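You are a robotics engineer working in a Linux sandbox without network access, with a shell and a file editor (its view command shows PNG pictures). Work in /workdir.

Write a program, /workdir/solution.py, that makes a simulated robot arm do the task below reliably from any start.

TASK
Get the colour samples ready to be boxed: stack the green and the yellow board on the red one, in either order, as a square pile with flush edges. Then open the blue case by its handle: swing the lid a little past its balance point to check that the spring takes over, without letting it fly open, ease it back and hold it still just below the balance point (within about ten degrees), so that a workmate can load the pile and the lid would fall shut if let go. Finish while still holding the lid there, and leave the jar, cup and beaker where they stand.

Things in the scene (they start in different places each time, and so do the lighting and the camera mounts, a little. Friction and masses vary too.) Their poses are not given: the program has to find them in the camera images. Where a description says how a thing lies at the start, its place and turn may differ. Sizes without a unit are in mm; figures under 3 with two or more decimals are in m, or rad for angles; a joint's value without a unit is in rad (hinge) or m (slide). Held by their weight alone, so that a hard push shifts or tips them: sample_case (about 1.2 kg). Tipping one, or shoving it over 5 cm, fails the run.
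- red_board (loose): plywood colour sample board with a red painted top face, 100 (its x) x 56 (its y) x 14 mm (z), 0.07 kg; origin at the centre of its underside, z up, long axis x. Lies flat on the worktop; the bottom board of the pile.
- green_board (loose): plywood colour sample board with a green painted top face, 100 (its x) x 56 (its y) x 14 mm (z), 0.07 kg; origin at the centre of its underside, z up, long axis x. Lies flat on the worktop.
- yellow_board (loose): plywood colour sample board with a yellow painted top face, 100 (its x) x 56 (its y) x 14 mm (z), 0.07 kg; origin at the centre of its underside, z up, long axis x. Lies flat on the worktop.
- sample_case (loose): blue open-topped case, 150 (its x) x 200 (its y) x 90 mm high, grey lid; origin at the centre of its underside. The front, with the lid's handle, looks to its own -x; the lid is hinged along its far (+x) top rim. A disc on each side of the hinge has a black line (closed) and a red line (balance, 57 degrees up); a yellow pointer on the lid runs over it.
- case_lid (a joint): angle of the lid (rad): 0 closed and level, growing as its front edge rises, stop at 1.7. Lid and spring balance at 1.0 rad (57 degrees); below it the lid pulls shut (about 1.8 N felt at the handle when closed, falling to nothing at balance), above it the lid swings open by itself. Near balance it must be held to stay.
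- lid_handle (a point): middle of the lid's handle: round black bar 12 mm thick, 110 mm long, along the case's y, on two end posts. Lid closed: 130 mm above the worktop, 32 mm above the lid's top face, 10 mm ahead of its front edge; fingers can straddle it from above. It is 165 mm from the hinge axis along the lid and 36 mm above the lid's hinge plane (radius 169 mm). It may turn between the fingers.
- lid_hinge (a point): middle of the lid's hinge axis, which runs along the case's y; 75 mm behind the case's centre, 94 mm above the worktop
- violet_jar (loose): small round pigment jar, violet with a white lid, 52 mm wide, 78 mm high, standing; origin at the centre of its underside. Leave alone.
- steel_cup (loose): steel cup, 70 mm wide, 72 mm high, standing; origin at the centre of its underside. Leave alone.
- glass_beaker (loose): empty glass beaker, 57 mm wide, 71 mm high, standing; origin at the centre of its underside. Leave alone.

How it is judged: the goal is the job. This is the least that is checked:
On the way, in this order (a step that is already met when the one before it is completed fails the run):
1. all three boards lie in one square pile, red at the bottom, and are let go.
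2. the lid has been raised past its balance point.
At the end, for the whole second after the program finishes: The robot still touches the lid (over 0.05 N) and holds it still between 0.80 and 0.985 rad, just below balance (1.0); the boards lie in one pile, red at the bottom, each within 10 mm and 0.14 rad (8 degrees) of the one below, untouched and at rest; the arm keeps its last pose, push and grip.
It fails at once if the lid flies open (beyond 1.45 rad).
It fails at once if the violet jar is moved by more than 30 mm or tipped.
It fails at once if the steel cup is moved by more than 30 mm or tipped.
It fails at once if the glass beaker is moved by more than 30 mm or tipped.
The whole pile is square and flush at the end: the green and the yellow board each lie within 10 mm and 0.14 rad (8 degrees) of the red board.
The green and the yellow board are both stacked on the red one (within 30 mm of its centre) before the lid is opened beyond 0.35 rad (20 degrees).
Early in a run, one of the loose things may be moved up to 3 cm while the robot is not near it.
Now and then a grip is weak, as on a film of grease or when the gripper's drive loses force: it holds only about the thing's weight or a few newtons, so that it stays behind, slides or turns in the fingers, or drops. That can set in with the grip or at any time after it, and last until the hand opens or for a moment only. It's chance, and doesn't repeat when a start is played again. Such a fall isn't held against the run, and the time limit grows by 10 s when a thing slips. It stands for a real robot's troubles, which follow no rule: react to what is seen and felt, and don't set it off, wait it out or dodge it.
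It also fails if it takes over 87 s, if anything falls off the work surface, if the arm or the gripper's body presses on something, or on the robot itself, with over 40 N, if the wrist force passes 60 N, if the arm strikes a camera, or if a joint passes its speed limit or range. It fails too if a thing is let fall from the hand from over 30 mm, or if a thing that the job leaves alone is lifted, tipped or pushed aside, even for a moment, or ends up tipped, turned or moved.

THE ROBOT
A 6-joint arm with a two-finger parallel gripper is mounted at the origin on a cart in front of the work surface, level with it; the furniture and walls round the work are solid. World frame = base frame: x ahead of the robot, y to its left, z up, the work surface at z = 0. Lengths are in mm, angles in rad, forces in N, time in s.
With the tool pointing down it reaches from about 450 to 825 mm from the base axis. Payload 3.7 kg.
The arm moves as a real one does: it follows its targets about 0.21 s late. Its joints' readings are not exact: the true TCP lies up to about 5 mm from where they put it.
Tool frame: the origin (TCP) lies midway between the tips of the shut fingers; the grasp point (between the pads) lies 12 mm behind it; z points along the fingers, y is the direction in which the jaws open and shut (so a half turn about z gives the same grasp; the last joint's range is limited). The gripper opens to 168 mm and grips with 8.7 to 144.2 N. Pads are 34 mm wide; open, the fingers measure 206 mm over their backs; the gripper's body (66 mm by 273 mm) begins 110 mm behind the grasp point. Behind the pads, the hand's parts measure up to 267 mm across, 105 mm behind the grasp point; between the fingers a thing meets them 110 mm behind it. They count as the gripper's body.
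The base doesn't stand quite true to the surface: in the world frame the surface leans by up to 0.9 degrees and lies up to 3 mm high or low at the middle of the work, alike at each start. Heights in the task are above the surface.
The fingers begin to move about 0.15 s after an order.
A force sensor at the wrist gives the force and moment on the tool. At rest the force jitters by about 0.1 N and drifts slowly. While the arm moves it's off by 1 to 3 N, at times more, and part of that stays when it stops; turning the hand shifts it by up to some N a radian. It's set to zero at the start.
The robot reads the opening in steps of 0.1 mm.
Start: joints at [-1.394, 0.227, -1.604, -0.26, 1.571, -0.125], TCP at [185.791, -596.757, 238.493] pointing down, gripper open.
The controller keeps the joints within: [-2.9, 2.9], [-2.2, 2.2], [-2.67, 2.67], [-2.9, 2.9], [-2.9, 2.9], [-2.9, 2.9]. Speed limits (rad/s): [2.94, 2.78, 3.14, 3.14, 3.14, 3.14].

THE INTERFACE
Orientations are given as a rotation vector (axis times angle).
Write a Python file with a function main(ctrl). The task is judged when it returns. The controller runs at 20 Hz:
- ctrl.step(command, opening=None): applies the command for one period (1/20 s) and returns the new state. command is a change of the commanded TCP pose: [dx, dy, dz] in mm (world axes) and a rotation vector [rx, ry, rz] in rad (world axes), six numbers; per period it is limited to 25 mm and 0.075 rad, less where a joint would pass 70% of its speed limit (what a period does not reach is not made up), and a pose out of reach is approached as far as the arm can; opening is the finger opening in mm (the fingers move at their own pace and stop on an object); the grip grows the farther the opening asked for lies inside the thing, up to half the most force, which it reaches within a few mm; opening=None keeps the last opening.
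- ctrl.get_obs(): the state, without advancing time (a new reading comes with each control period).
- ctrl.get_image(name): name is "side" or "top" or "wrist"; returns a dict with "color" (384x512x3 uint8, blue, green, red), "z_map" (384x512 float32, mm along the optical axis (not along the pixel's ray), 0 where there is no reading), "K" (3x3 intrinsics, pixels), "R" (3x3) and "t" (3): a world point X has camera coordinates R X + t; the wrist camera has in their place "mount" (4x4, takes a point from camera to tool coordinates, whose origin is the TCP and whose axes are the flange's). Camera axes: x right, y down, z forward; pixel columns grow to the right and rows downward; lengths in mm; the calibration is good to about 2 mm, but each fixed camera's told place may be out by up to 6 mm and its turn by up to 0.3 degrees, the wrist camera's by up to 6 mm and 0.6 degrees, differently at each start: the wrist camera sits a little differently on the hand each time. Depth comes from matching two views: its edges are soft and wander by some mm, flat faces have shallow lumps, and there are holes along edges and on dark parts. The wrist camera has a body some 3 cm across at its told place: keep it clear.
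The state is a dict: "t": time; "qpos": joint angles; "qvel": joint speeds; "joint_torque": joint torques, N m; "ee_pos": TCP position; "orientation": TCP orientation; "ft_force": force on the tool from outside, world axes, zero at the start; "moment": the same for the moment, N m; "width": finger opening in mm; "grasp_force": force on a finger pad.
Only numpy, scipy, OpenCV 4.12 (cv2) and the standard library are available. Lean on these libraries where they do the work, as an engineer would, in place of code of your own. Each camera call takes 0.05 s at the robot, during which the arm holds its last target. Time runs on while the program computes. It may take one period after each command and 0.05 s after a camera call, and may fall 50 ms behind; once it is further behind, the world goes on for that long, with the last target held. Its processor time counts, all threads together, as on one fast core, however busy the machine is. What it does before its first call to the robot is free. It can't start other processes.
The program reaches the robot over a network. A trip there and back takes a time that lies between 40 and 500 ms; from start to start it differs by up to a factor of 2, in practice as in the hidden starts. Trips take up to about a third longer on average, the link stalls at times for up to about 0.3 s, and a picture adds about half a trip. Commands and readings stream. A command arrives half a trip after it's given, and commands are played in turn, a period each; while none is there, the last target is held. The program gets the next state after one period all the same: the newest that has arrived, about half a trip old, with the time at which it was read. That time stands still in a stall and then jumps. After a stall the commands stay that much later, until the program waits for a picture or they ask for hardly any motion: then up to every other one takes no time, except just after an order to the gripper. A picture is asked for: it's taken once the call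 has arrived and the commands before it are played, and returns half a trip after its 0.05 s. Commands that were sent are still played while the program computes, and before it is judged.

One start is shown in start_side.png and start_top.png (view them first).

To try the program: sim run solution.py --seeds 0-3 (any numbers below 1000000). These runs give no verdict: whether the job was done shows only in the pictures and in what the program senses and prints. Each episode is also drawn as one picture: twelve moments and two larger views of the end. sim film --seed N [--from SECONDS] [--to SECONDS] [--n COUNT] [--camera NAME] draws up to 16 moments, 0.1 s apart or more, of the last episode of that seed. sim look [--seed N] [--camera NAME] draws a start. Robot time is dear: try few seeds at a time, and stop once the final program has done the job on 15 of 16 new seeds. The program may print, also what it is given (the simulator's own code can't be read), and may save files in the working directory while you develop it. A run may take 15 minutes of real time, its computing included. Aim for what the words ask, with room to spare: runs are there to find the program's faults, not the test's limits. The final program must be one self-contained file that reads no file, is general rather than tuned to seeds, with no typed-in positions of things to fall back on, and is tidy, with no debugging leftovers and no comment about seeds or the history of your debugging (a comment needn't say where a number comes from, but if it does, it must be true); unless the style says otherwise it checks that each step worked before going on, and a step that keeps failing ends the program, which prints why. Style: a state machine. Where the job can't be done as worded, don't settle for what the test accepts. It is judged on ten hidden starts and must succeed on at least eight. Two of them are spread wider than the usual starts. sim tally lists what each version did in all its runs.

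```bash
cd /workdir; ls -la; sim --help; nproc; python3 -V
```

View /workdir/start_side.png

View /workdir/start_top.png

```text
total 644
drwxr-xr-x  3 agent agent   4096 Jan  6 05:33 .
drwxr-xr-x 23 root  root    4096 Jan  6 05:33 ..
drwxr-xr-x  2 agent agent   4096 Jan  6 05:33 pics
-rw-r--r--  1 agent agent 317609 Jan  1  1970 start_side.png
-rw-r--r--  1 agent agent 325008 Jan  1  1970 start_top.png
usage: sim [-h] {run,look,film,tally} ...

positional arguments:
  {run,look,film,tally}

options:
  -h, --help            show this help message and exit
4
Python 3.13.15
```

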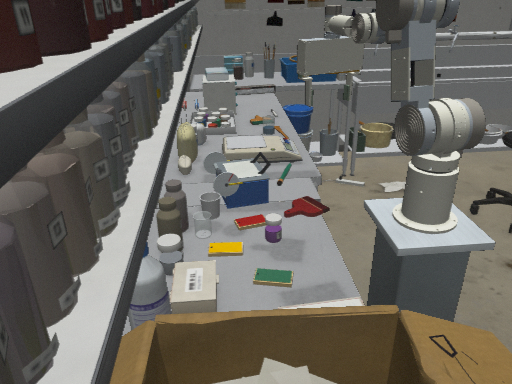

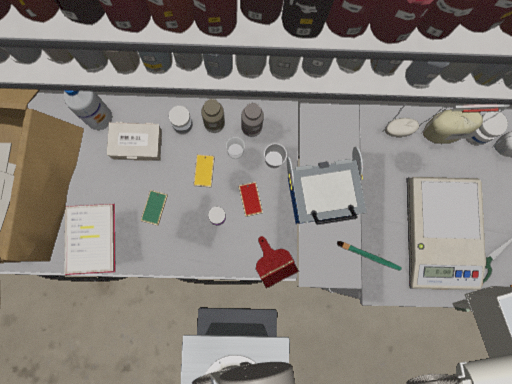

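```bash
cd /workdir; for c in run look film tally; do sim $c --help; done; ls pics; sim tally; python3 -c "import scipy,cv2,numpy;print(scipy.__version__,numpy.__version__); import matplotlib"
```

```bash
cd /workdir; for s in 1 2 3 4 5 6; do sim look --seed $s --camera top; done; sim look --seed 1 --camera wrist; ls pics
```

```text
usage: sim run [-h] [--seeds SEEDS] [--film] program

positional arguments:
  program

options:
  -h, --help     show this help message and exit
  --seeds SEEDS
  --film
usage: sim look [-h] [--seed SEED] [--camera CAMERA]

options:
  -h, --help       show this help message and exit
  --seed SEED
  --camera CAMERA
usage: sim film [-h] [--seed SEED] [--from START] [--to STOP] [--n N]
                [--camera CAMERA]

options:
  -h, --help       show this help message and exit
  --seed SEED
  --from START
  --to STOP
  --n N
  --camera CAMERA
usage: sim tally [-h] [program]

positional arguments:
  program

options:
  -h, --help  show this help message and exit
no runs yet
1.16.1 2.3.5
Traceback (most recent call last):
  File "<string>", line 1, in <module>
    import scipy,cv2,numpy;print(scipy.__version__,numpy.__version__); import matplotlib
                                                                       ^^^^^^^^^^^^^^^^^
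ModuleNotFoundError: No module named 'matplotlib'
```

```text
picture: /workdir/pics/look_1.png
picture: /workdir/pics/look_2.png
picture: /workdir/pics/look_3.png
picture: /workdir/pics/look_4.png
picture: /workdir/pics/look_5.png
picture: /workdir/pics/look_6.png
picture: /workdir/pics/look_7.png
look_1.png
look_2.png
look_3.png
look_4.png
look_5.png
look_6.png
look_7.png
```

```bash
cd /workdir; python3 -c "
import cv2,numpy as np
I=[cv2.imread(f'pics/look_{i}.png') for i in range(1,8)]
print([i.shape for i in I])
cv2.imwrite('m.png',np.vstack([np.hstack(I[:3]),np.hstack(I[3:6])]))"
```

View /workdir/m.png

View /workdir/pics/look_7.png

```text
[(384, 512, 3), (384, 512, 3), (384, 512, 3), (384, 512, 3), (384, 512, 3), (384, 512, 3), (384, 512, 3)]
```

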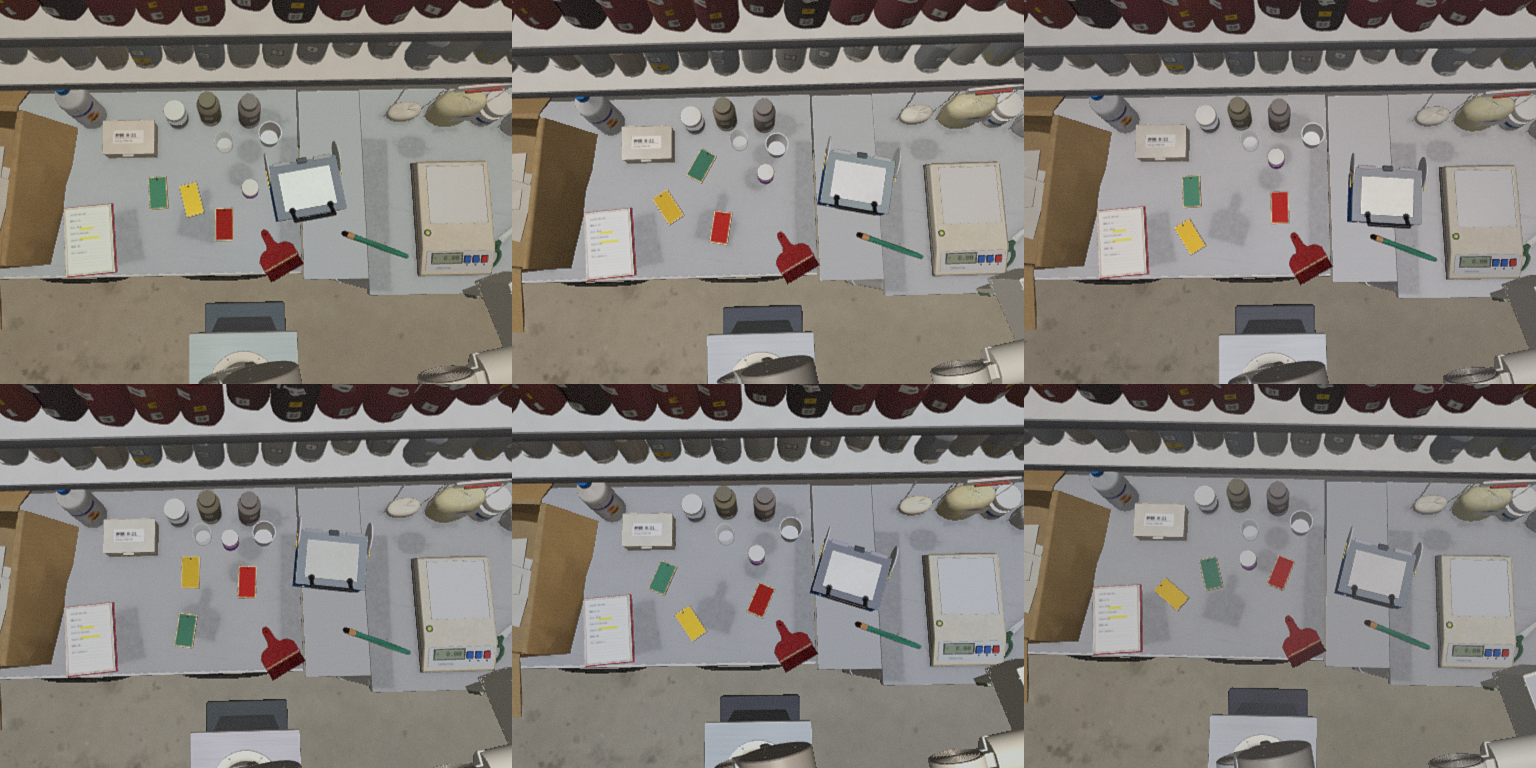

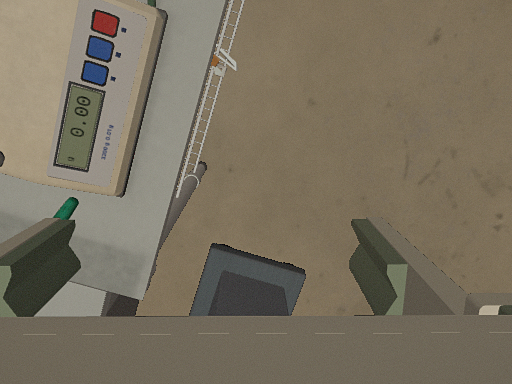

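```bash
cd /workdir; mkdir -p d; cat > p0.py <<'E'
import pickle,time,numpy as np
def main(ctrl):
    o=ctrl.get_obs(); print(o)
    D={'obs':o}
    for n in ('top','side','wrist'):
        D[n]=ctrl.get_image(n); print(n,ctrl.get_obs()['t'],{k:v for k,v in D[n].items() if k not in('color','z_map')})
    for i in range(5): print(ctrl.step([0]*6)['t'])
    pickle.dump(D,open('d/start_%d.pk'%(time.time()*1000),'wb'))
E
sim run p0.py --seeds 0-1; ls d pics
```

```text
seed 0: ran (2.28 s)
  peaks (forces smoothed over 0.04 s; joint_speed as a share of its limit): {'wrist_N': 0.03, 'joint_speed': 0.0}
  printed:
    {'t': 0.0, 'qpos': array([-1.39409777,  0.22662182, -1.60495324, -0.25952951,  1.57080616,
           -0.1251067 ]), 'qvel': array([ 0.00186861, -0.00094957, -0.00354761, -0.0012957 , -0.00285202,
            0.00030625]), 'joint_torque': array([-3.55295105e-01, -4.95452383e+01,  3.36751611e+01, -8.81148101e+00,
           -2.91484405e-02,  4.43053491e-03]), 'ee_pos': array([ 185.715334  , -596.31502108,  237.96079799]), 'orientation': array([-2.52944826e+00,  1.86173165e+00,  1.41184240e-03]), 'ft_force': array([0., 0., 0.]), 'moment': array([-4.58963862e-05, -6.45776816e-04,  3.90637112e-04]), 'grasp_force': 0.0, 'width': 168.046}
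    top 0.15 {'K': array([[459.834456  ,   0.        , 251.41494779],
           [  0.        , 459.834456  , 192.26938282],
           [  0.        ,   0.        ,   1.        ]]), 'R': array([[ 2.62214031e-03, -9.99945009e-01, -1.01539892e-02],
           [-9.86219688e-01, -9.06195229e-04, -1.65438526e-01],
           [ 1.65420227e-01,  1.04478671e-02, -9.86167831e-01]]), 't': array([ -10.56260055,  588.35317982, 1316.93049123])}
    side 0.375 {'K': array([[424.34826451,   0.        , 255.30774789],
           [  0.        , 424.34826451, 194.46055495],
           [  0.        ,   0.        ,   1.        ]]), 'R': array([[-0.99783013,  0.06436349, -0.01386982],
           [ 0.04102788,  0.44307411, -0.89554567],
           [-0.05149509, -0.8941715 , -0.44475339]]), 't': array([ 563.89309557,   82.88429987, 1369.75788635])}
    wrist 0.5833 {'K': array([[379.5943189 ,   0.        , 253.61712136],
           [  0.        , 379.5943189 , 192.3876514 ],
           [  0.        ,   0.        ,   1.        ]]), 'mount': array([[ 7.64990461e-04, -9.66079400e-01, -2.58244084e-01,
             8.72791375e+01],
           [ 9.99999688e-01,  7.90093870e-04,  6.57056412e-06,
             2.00047629e+01],
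           [ 1.97689381e-04, -2.58244008e-01,  9.66079703e-01,
            -2.19802913e+02],
           [ 0.00000000e+00,  0.00000000e+00,  0.00000000e+00,
             1.00000000e+00]])}
    0.6417
    0.675
    0.7167
    0.775
    0.8417
seed 1: ran (2.3 s)
  peaks (forces smoothed over 0.04 s; joint_speed as a share of its limit): {'wrist_N': 0.03, 'joint_speed': 0.0}
  printed:
    {'t': 0.0, 'qpos': array([-1.39409476,  0.22662459, -1.60495744, -0.25953251,  1.57080701,
           -0.12509872]), 'qvel': array([-5.08793025e-04,  7.26329369e-04, -3.04054746e-03, -7.95539500e-06,
            3.76355628e-03,  3.30599269e-03]), 'joint_torque': array([-3.52891265e-01, -4.95597743e+01,  3.36806475e+01, -8.80983479e+00,
           -1.68990082e-02,  1.03192848e-02]), 'ee_pos': array([ 185.71723244, -596.3134993 ,  237.95748412]), 'orientation': array([-2.52944094e+00,  1.86173594e+00,  1.41544612e-03]), 'ft_force': array([0., 0., 0.]), 'moment': array([0.00748492, 0.00498966, 0.0028204 ]), 'grasp_force': 0.0, 'width': 168.046}
    top 0.1667 {'K': array([[459.834456  ,   0.        , 251.41494779],
           [  0.        , 459.834456  , 192.26938282],
           [  0.        ,   0.        ,   1.        ]]), 'R': array([[-0.01913235, -0.99978165, -0.00840319],
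           [-0.98980556,  0.02012652, -0.14099603],
           [ 0.14113437,  0.00561994, -0.9899745 ]]), 't': array([ -15.79320046,  555.38663254, 1326.45113234])}
    side 0.35 {'K': array([[424.34826451,   0.        , 255.30774789],
           [  0.        , 424.34826451, 194.46055495],
           [  0.        ,   0.        ,   1.        ]]), 'R': array([[-0.996814  ,  0.07922819, -0.00920557],
           [ 0.04465473,  0.45871118, -0.88746268],
           [-0.06608936, -0.88504629, -0.46078764]]), 't': array([ 560.21365422,   74.74869415, 1395.58506566])}
    wrist 0.6167 {'K': array([[379.5943189 ,   0.        , 253.61712136],
           [  0.        , 379.5943189 , 192.3876514 ],
           [  0.        ,   0.        ,   1.        ]]), 'mount': array([[ 7.64990461e-04, -9.66079400e-01, -2.58244084e-01,
             8.72792279e+01],
           [ 9.99999688e-01,  7.90093870e-04,  6.57056412e-06,
             2.00042118e+01],
           [ 1.97689381e-04, -2.58244008e-01,  9.66079703e-01,
            -2.19806153e+02],
           [ 0.00000000e+00,  0.00000000e+00,  0.00000000e+00,
             1.00000000e+00]])}
    0.675
    0.7
    0.775
    0.825
    0.8667
seed 0 drawn, picture: /workdir/pics/film_2_0.png
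seed 1 drawn, picture: /workdir/pics/film_2_1.png
2 run
d:
start_1799213666374.pk
start_1799213667122.pk

pics:
film_2_0.png
film_2_1.png
look_1.png
look_2.png
look_3.png
look_4.png
look_5.png
look_6.png
look_7.png
```

```bash
cd /workdir; cat > v.py <<'E'
import pickle,glob,numpy as np,cv2
def cloud(im,R=None,t=None):
    K=im['K'];z=im['z_map'];v,u=np.mgrid[:384,:512]
    P=np.dstack([(u-K[0,2])/K[0,0]*z,(v-K[1,2])/K[1,1]*z,z])
    return (P-im['t'])@im['R']
if __name__=='__main__':
  D=pickle.load(open(sorted(glob.glob('d/start*'))[0],'rb'))
  out=[]
  for n in('top','side'):
    P=cloud(D[n]);print(n,-D[n]['R'].T@D[n]['t'])
    h=cv2.applyColorMap(np.clip((P[...,2]+20)/170*255,0,255).astype('u1'),cv2.COLORMAP_TURBO);h[D[n]['z_map']==0]=0
    out.append(cv2.resize(np.hstack([D[n]['color'],h]),None,fx=2,fy=2,interpolation=cv2.INTER_NEAREST))
  cv2.imwrite('m.png',np.vstack(out))
  P=cloud(D['top'])
  for u,v in[(200,200),(150,250),(250,260),(100,120),(250,95),(250,75),(250,50),(250,40),(250,30),(325,190),(180,118),(213,112),(252,115),(85,100),(135,140),(90,240),(50,180),(445,210),(330,270),(400,160)]: print(u,v,P[v,u].round())
  for v in range(0,110,4):print(v,P[v,235].round(),P[v,330].round())
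E
python3 v.py
```

View /workdir/m.png

View /workdir/pics/film_2_0.png

```text
top [ 362.21476323  -34.42233069 1391.327392  ]
side [ 647.32426012 1156.48461574  714.56211553]
200 200 [538. 129.  18.]
150 250 [391. 280.   9.]
250 260 [356. -18.   3.]
100 120 [784. 428.  47.]
250 95 [814. -29. 154.]
250 75 [761. -31. 426.]
250 50 [773. -32. 523.]
250 40 [740. -33. 632.]
250 30 [753. -33. 641.]
325 190 [ 549. -237.   94.]
180 118 [772. 178.  88.]
213 112 [777.  78. 124.]
252 115 [766. -33. 123.]
85 100 [792. 417. 202.]
135 140 [713. 314.  72.]
90 240 [424. 454.  28.]
50 180 [590. 540. 116.]
445 210 [ 488. -582.   71.]
330 270 [ 322. -256.    2.]
400 160 [ 654. -490.  -13.]
0 [801.  -8. 656.] [ 777. -165.  691.]
4 [801.  -8. 644.] [ 772. -165.  687.]
8 [796.  -8. 640.] [ 773. -168.  673.]
12 [790.  -7. 637.] [ 773. -170.  661.]
16 [780.  -7. 641.] [ 772. -172.  648.]
20 [773.  -7. 641.] [ 769. -173.  640.]
24 [765.  -7. 642.] [ 766. -174.  632.]
28 [759.  -7. 639.] [ 758. -173.  634.]
32 [752.  -7. 639.] [ 751. -173.  633.]
36 [745.  -7. 637.] [ 744. -173.  632.]
40 [741.  -6. 630.] [ 747. -176.  612.]
44 [750.  -5. 597.] [ 362.  -34. 1391.]
48 [776.  -2. 527.] [ 817. -208.  431.]
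52 [776.  -2. 510.] [ 809. -208.  429.]
56 [778.  -1. 485.] [ 801. -209.  425.]
60 [779.   0. 463.] [ 791. -208.  427.]
64 [780.   1. 442.] [ 783. -208.  424.]
68 [777.   2. 428.] [ 773. -207.  425.]
72 [767.   2. 428.] [ 764. -207.  425.]
76 [758.   2. 428.] [ 755. -207.  425.]
80 [747.   2. 432.] [ 744. -206.  429.]
84 [744.   3. 417.] [ 742. -209.  410.]
88 [ 362.  -34. 1391.] [ 362.  -34. 1391.]
92 [877.  19.  12.] [ 876. -281.   -4.]
96 [867.  19.   3.] [ 863. -281.   -6.]
100 [855.  19.   1.] [ 851. -280.   -8.]
104 [835.  19.  19.] [ 837. -279.   -6.]
108 [ 362.  -34. 1391.] [ 823. -278.   -2.]
```

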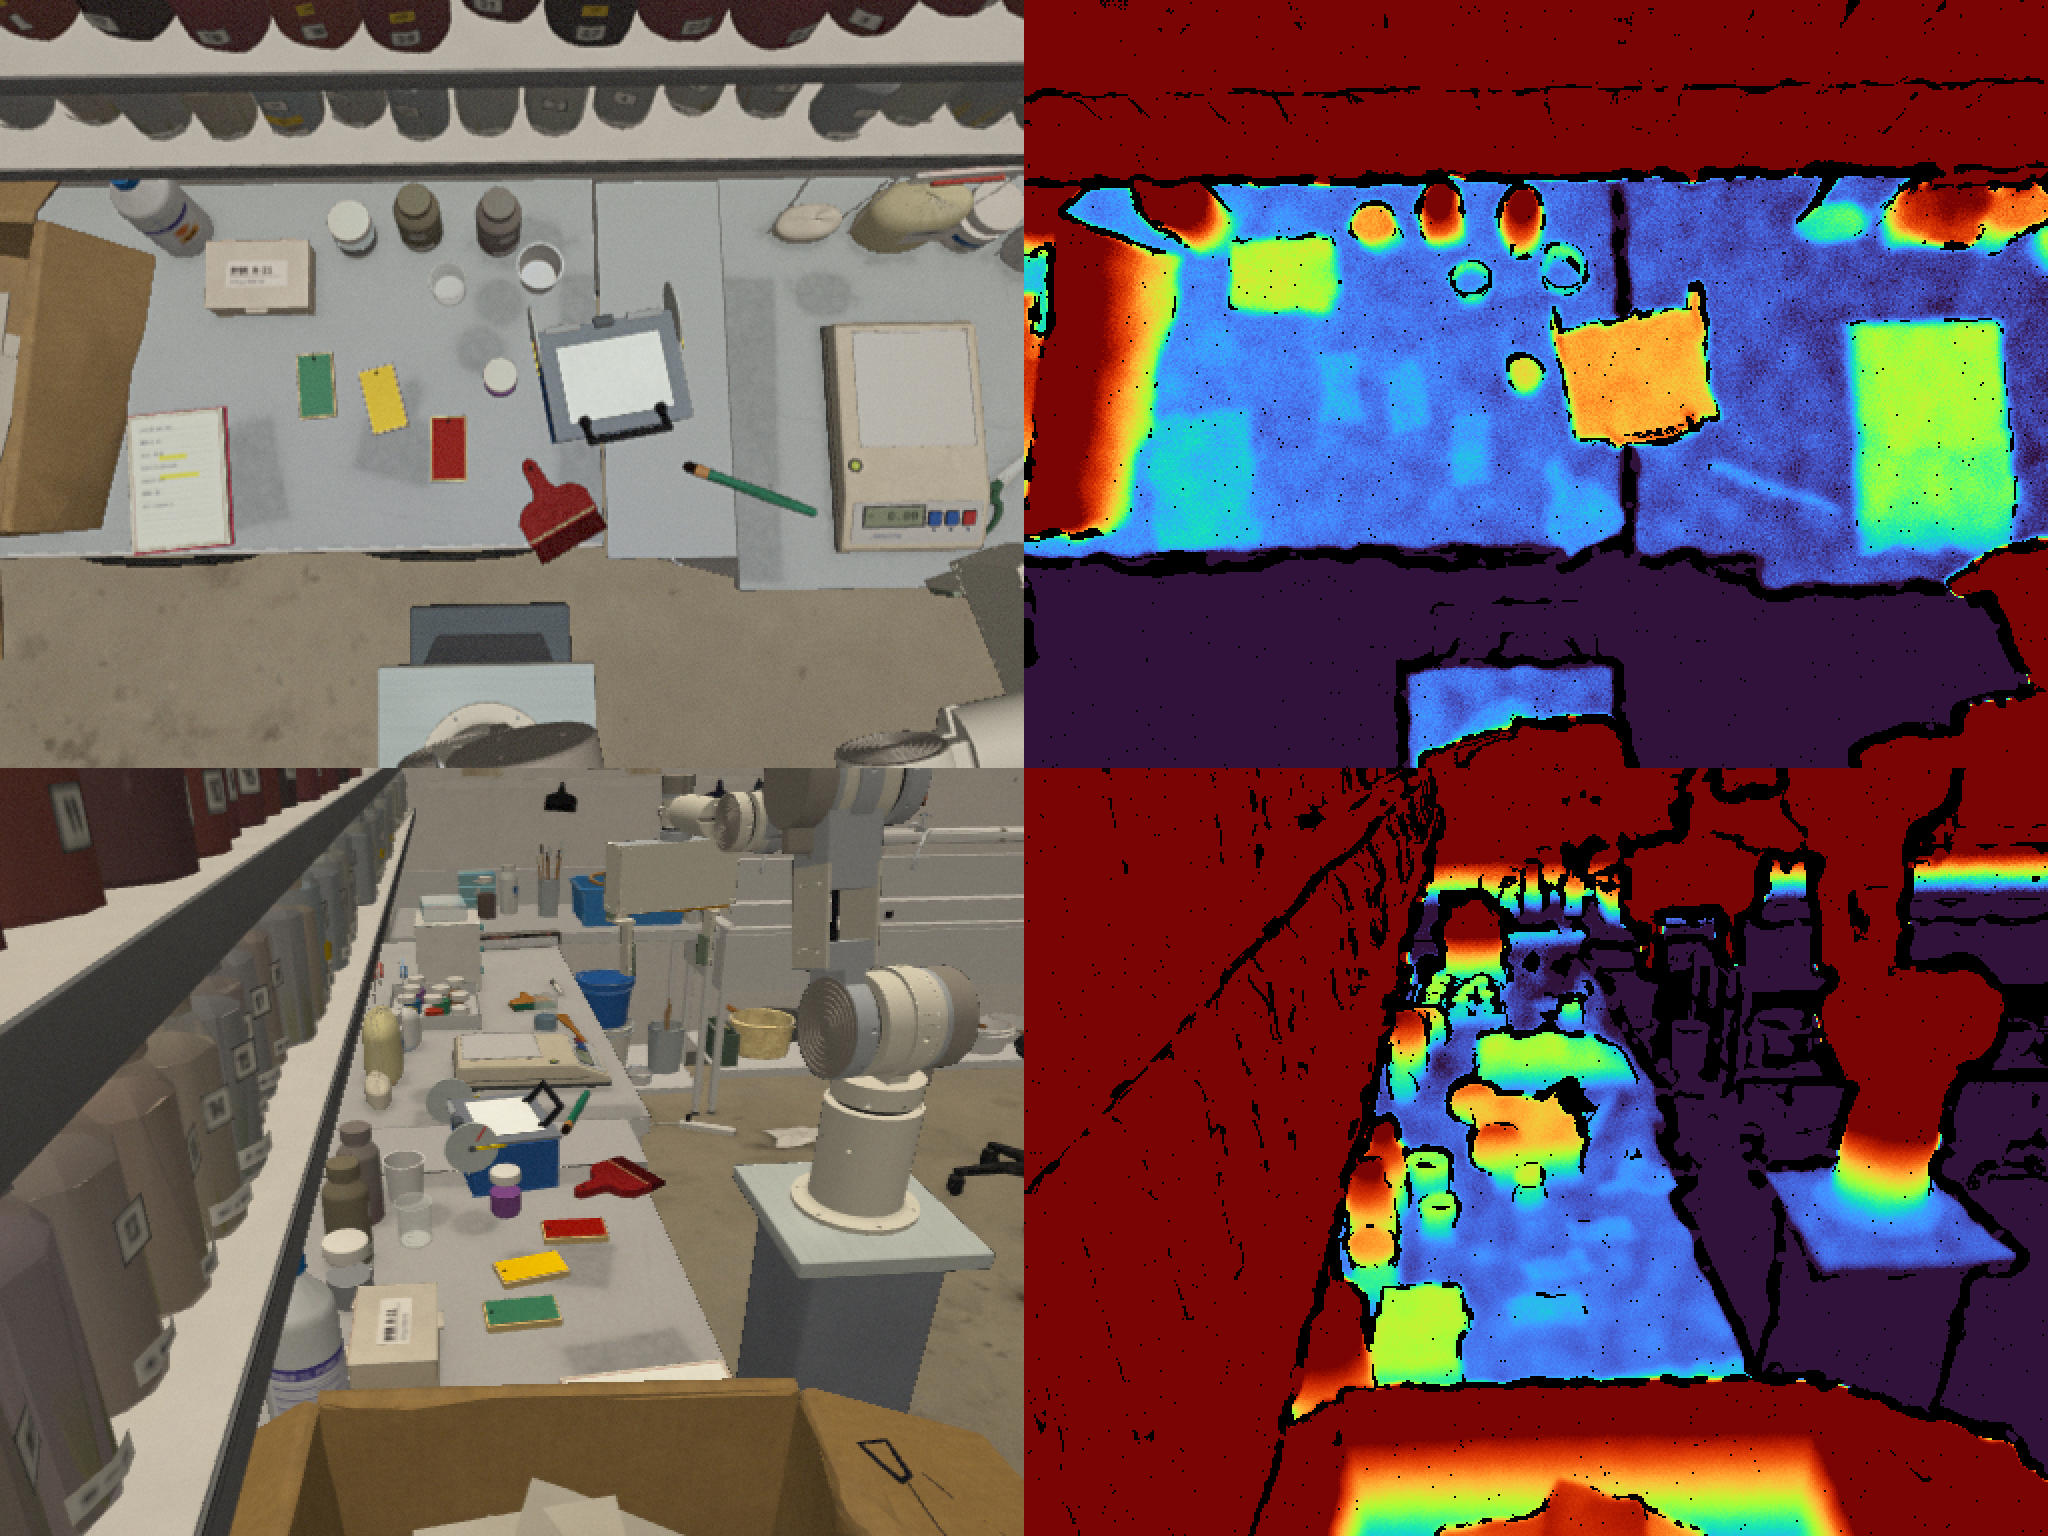

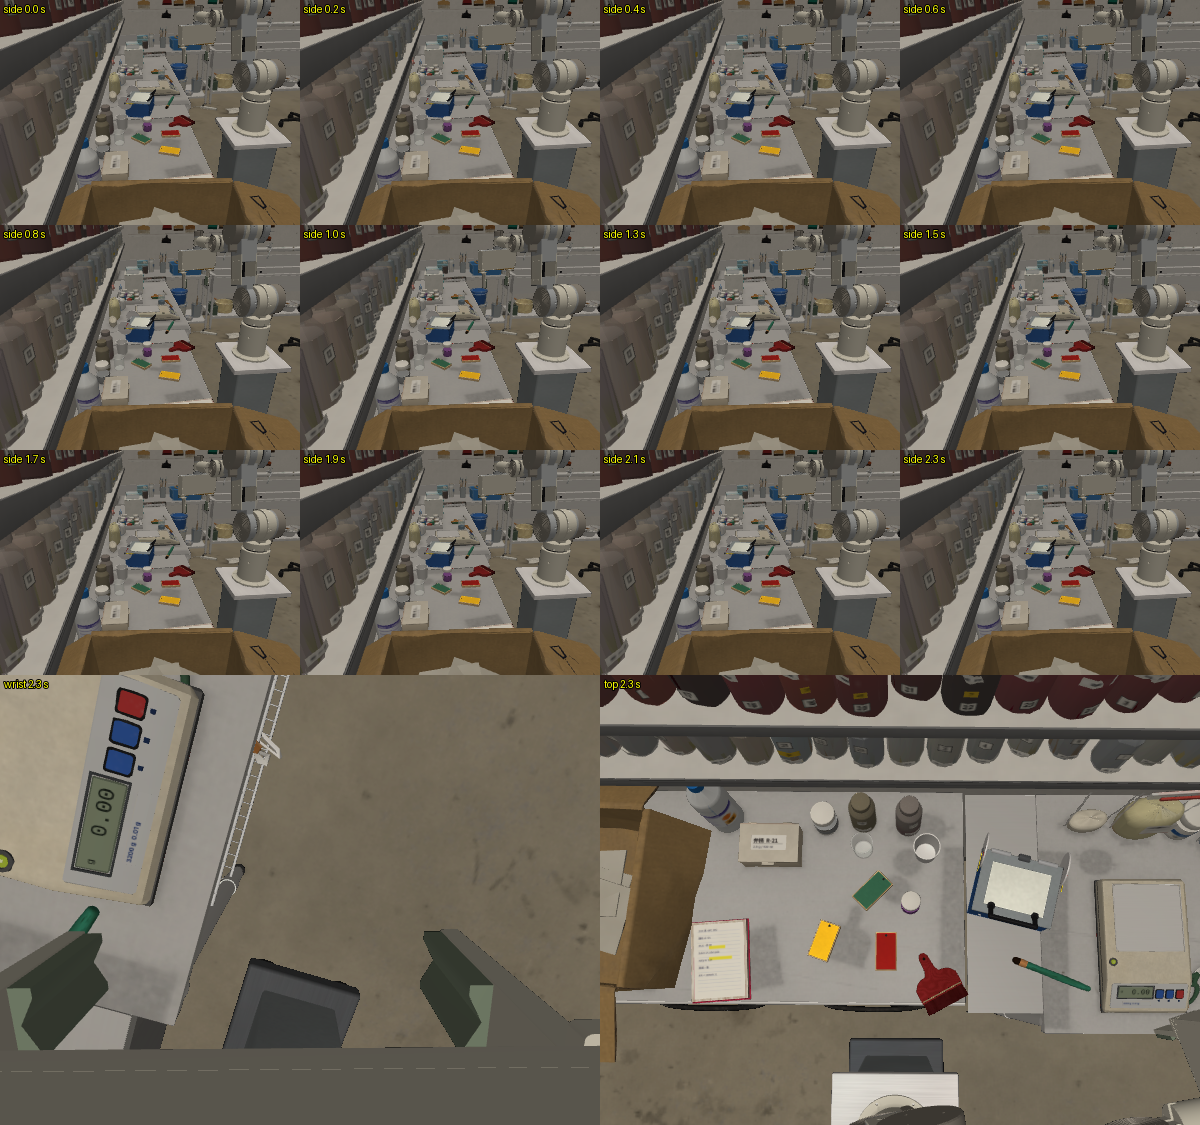

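```bash
cd /workdir; cat > p1.py <<'E'
import pickle,time,numpy as np
from scipy.spatial.transform import Rotation as Rot
def down(yaw,tilt=0,az=0): 
    return Rot.from_rotvec(-tilt*np.array([-np.sin(az),np.cos(az),0]))*Rot.from_euler('z',yaw)*Rot.from_euler('x',np.pi)
def main(ctrl):
    o=ctrl.get_obs(); S=dict(p=o['ee_pos'].copy(),R=Rot.from_rotvec(o['orientation'])); L=[];I={}
    def st(p,R,op=None):
        o=ctrl.step(np.r_[p-S['p'],(R*S['R'].inv()).as_rotvec()],op);S['p']=p;S['R']=R;L.append((p,R.as_rotvec(),o));return o
    def mv(p,R,v=350,w=1.1,op=None,wait=12):
        p=np.array(p,float);p0,R0=S['p'],S['R'];r=(R*R0.inv()).as_rotvec()
        n=int(max(np.linalg.norm(p-p0)/v,np.linalg.norm(r)/w)*1.5*20)+4
        for i in range(1,n+1):
            s=i/n;s=s*s*(3-2*s);st(p0+s*(p-p0),Rot.from_rotvec(r*s)*R0,op)
        for i in range(wait):o=st(p,R,op)
        print(round(o['t'],2),'err',(o['ee_pos']-p).round(2),(Rot.from_rotvec(o['orientation'])*R.inv()).as_rotvec().round(4),o['qpos'].round(2),o['ft_force'].round(1),o['width'])
    def im(k,n='wrist'): I[k]=(ctrl.get_image(n),ctrl.get_obs())
    im('top','top');im('w0')
    mv([480,-230,240],down(-0.3));im('case0');im('s0','side')
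    mv([480,-215,200],down(-np.pi/2+.25),op=50);im('case1');im('s1','side')
    mv([480,-215,200],down(np.pi/2+.25),op=50);im('case2');im('s2','side');im('t2','top')
    mv([560,-215,280],down(np.pi/2+.25,.45,.25),op=50);im('s3','side');im('t3','top')
    mv([500,130,200],down(0),op=80);im('b0')
    mv([520,140,100],down(0.2),op=80);im('b1');im('s4','side')
    mv([520,140,100],down(0.2),op=0,wait=30);im('b2')
    mv([440,230,100],down(0.2));
    mv([440,230,20],down(0.2));im('b3')
    f0=L[-1][2]['ft_force']
    for i in range(100):
        o=st(S['p']-[0,0,.4],S['R'])
        if o['ft_force'][2]-f0[2]>4:break
    for i in range(15):st(S['p'],S['R'])
    for p,r,o in L[-30:]:print(round(o['t'],2),p[2].round(2),o['ee_pos'][2].round(2),o['ft_force'].round(1))
    im('b4')
    mv([440,230,60],down(0.2))
    mv([380,100,60],down(0.2))
    pickle.dump((L,I),open('d/p1.pk','wb'))
E
sim run p1.py --seeds 1; python3 -c "
import pickle,cv2,numpy as np
L,I=pickle.load(open('d/p1.pk','rb'))
K=['case0','case1','case2','b0','b1','b2','s1','s2','s3','t2','t3','b4']
cv2.imwrite('m.png',np.vstack([np.hstack([I[k][0]['color'] for k in K[i:i+3]]) for i in range(0,12,3)]))"
```

View /workdir/m.png

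```text
seed 1: stopped at 15.62 s: the arm or the gripper's body pressed on something with over 40 N (15.62 s)
  peaks (forces smoothed over 0.04 s; joint_speed as a share of its limit): {'wrist_N': 38.73, 'joint_speed': 0.59}
  printed:
    3.17 err [-0.51 -1.31  0.69] [-0.0008 -0.0013 -0.0019] [-0.6  -0.05 -1.9  -0.28  1.57 -0.29] [0.2 0.8 0.1] 168.046
    5.79 err [ 0.27 -0.47  0.81] [-0.0011 -0.0007  0.0011] [-0.57 -0.03 -2.01 -0.41  1.57  0.75] [-0.1  0.  -0. ] 49.931999999999995
    11.31 err [-192.7  -152.98    0.64] [ 0.0406 -0.2082  0.3408] [-1.22 -0.26 -2.22 -0.39  1.78  2.9 ] [-1.2  1.3 -0.1] 50.077999999999996
    13.41 err [-193.23 -152.97    0.53] [-0.1021 -0.2432  0.3013] [-1.33 -0.27 -2.13 -0.26  2.23  2.77] [-1.3  1.1 -0.5] 50.077999999999996
seed 1 drawn, picture: /workdir/pics/film_3_1.png
1 run
Traceback (most recent call last):
  File "<string>", line 3, in <module>
    L,I=pickle.load(open('d/p1.pk','rb'))
                    ~~~~^^^^^^^^^^^^^^^^
FileNotFoundError: [Errno 2] No such file or directory: 'd/p1.pk'
```

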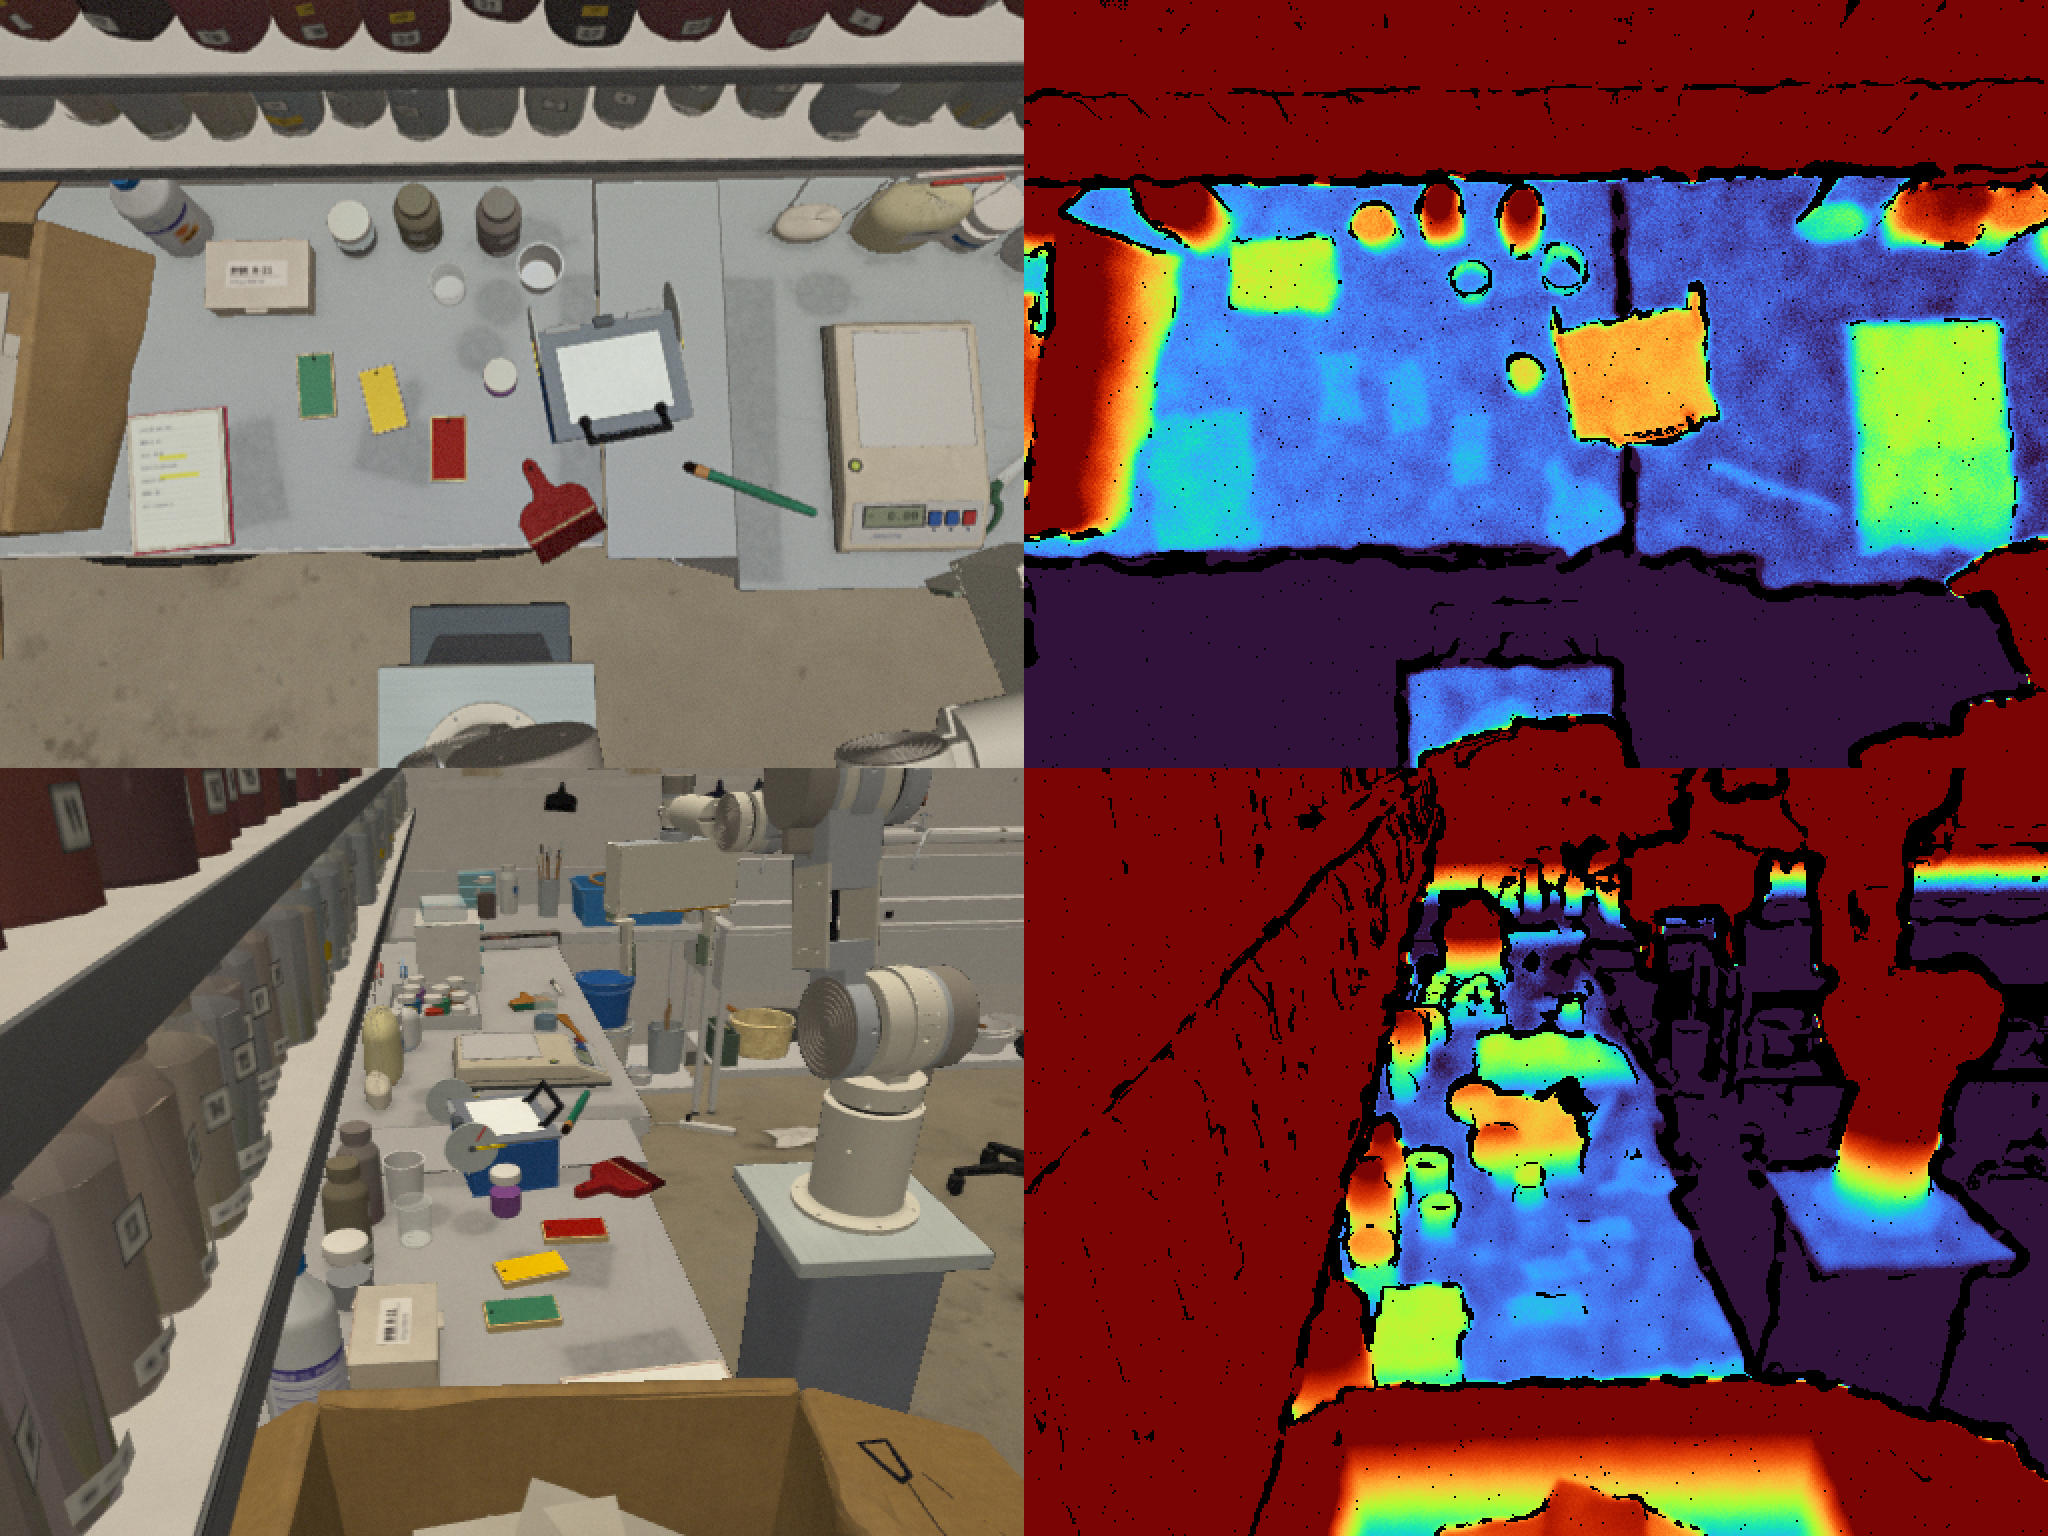

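```bash
cd /workdir; python3 - <<'E'
s=open('p1.py').read()
s=s.replace("""    mv([480,-215,200],down(np.pi/2+.25),op=50);im('case2');im('s2','side');im('t2','top')
    mv([560,-215,280],down(np.pi/2+.25,.45,.25),op=50);im('s3','side');im('t3','top')
""","""    mv([480,-215,200],down(-np.pi/2+.25,.3,.25),op=50);im('case2');im('s2','side');im('t2','top')
    mv([610,-180,290],down(-np.pi/2+.25,.5,.25),op=50);im('s3','side');im('t3','top')
    mv([500,-100,260],down(-.6))
""").replace("I[k]=(ctrl.get_image(n),ctrl.get_obs())","I[k]=(ctrl.get_image(n),ctrl.get_obs());pickle.dump((L,I),open('d/p1.pk','wb'))").replace("    mv([380,100,60],down(0.2))\n","    mv([420,0,120],down(0.2))\n")
open('p1.py','w').write(s)
E
sim run p1.py --seeds 1; python3 -c "
import pickle,cv2,numpy as np
L,I=pickle.load(open('d/p1.pk','rb'))
K=['case0','case1','case2','b0','b1','b2','s1','s2','s3','t2','t3','b4']
cv2.imwrite('m.png',np.vstack([np.hstack([I[k][0]['color'] for k in K[i:i+3]]) for i in range(0,12,3)]))"
```

```text
seed 1: stopped at 22.99 s: the force at the wrist passed 60 N (22.99 s)
  peaks (forces smoothed over 0.04 s; joint_speed as a share of its limit): {'wrist_N': 60.2, 'joint_speed': 0.31}
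  printed:
    3.17 err [-0.51 -1.31  0.69] [-0.0008 -0.0013 -0.0019] [-0.6  -0.05 -1.9  -0.28  1.57 -0.29] [0.2 0.8 0.1] 168.046
    5.79 err [ 0.27 -0.47  0.81] [-0.0011 -0.0007  0.0011] [-0.57 -0.03 -2.01 -0.41  1.57  0.75] [-0.1  0.  -0. ] 49.931999999999995
    7.46 err [0.39 0.08 0.26] [-0.0012  0.0017  0.0007] [-0.72 -0.14 -2.3  -0.76  1.81  0.62] [-0.2 -0.   0.3] 49.931999999999995
    9.58 err [-0.54 -0.95  0.77] [-0.0018 -0.0002 -0.0013] [-0.59  0.01 -2.06 -0.85  1.93  0.8 ] [-0.4  0.2  0.4] 49.931999999999995
    12.01 err [ 0.13 -1.05  0.39] [-0.0003 -0.0013 -0.0021] [-0.35 -0.13 -1.91 -0.21  1.57  0.25] [0.6 0.2 0. ] 49.931999999999995
    13.81 err [-0.01 -1.85  0.69] [-0.0007 -0.0014 -0.0026] [ 0.1  -0.06 -2.04 -0.41  1.57  0.1 ] [ 0.4  0.8 -0.3] 80.008
    15.24 err [ 0.91 -0.4   2.6 ] [ 0.0005 -0.0044 -0.001 ] [ 0.12  0.19 -2.13 -0.76  1.57 -0.08] [0.3 1.1 0.1] 80.008
    17.46 err [ 0.07 -0.43  0.53] [ 0.0001 -0.0012  0.    ] [ 0.12  0.2  -2.13 -0.76  1.57 -0.08] [0.2 1.  0. ] 0.438
    19.02 err [ 0.64 -1.42  0.15] [ 0.0002 -0.0004 -0.0016] [ 0.32  0.09 -2.27 -0.78  1.57  0.12] [ 0.3  0.9 -0.1] 0.438
    20.1 err [ 1.22 -0.1   2.75] [ 0.0012 -0.0045 -0.0001] [ 0.32  0.34 -2.33 -1.1   1.57  0.12] [ 0.2  1.3 -0. ] 0.438
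seed 1 drawn, picture: /workdir/pics/film_4_1.png
1 run
Traceback (most recent call last):
  File "<string>", line 5, in <module>
    cv2.imwrite('m.png',np.vstack([np.hstack([I[k][0]['color'] for k in K[i:i+3]]) for i in range(0,12,3)]))
                                              ~^^^
KeyError: 'b4'
```

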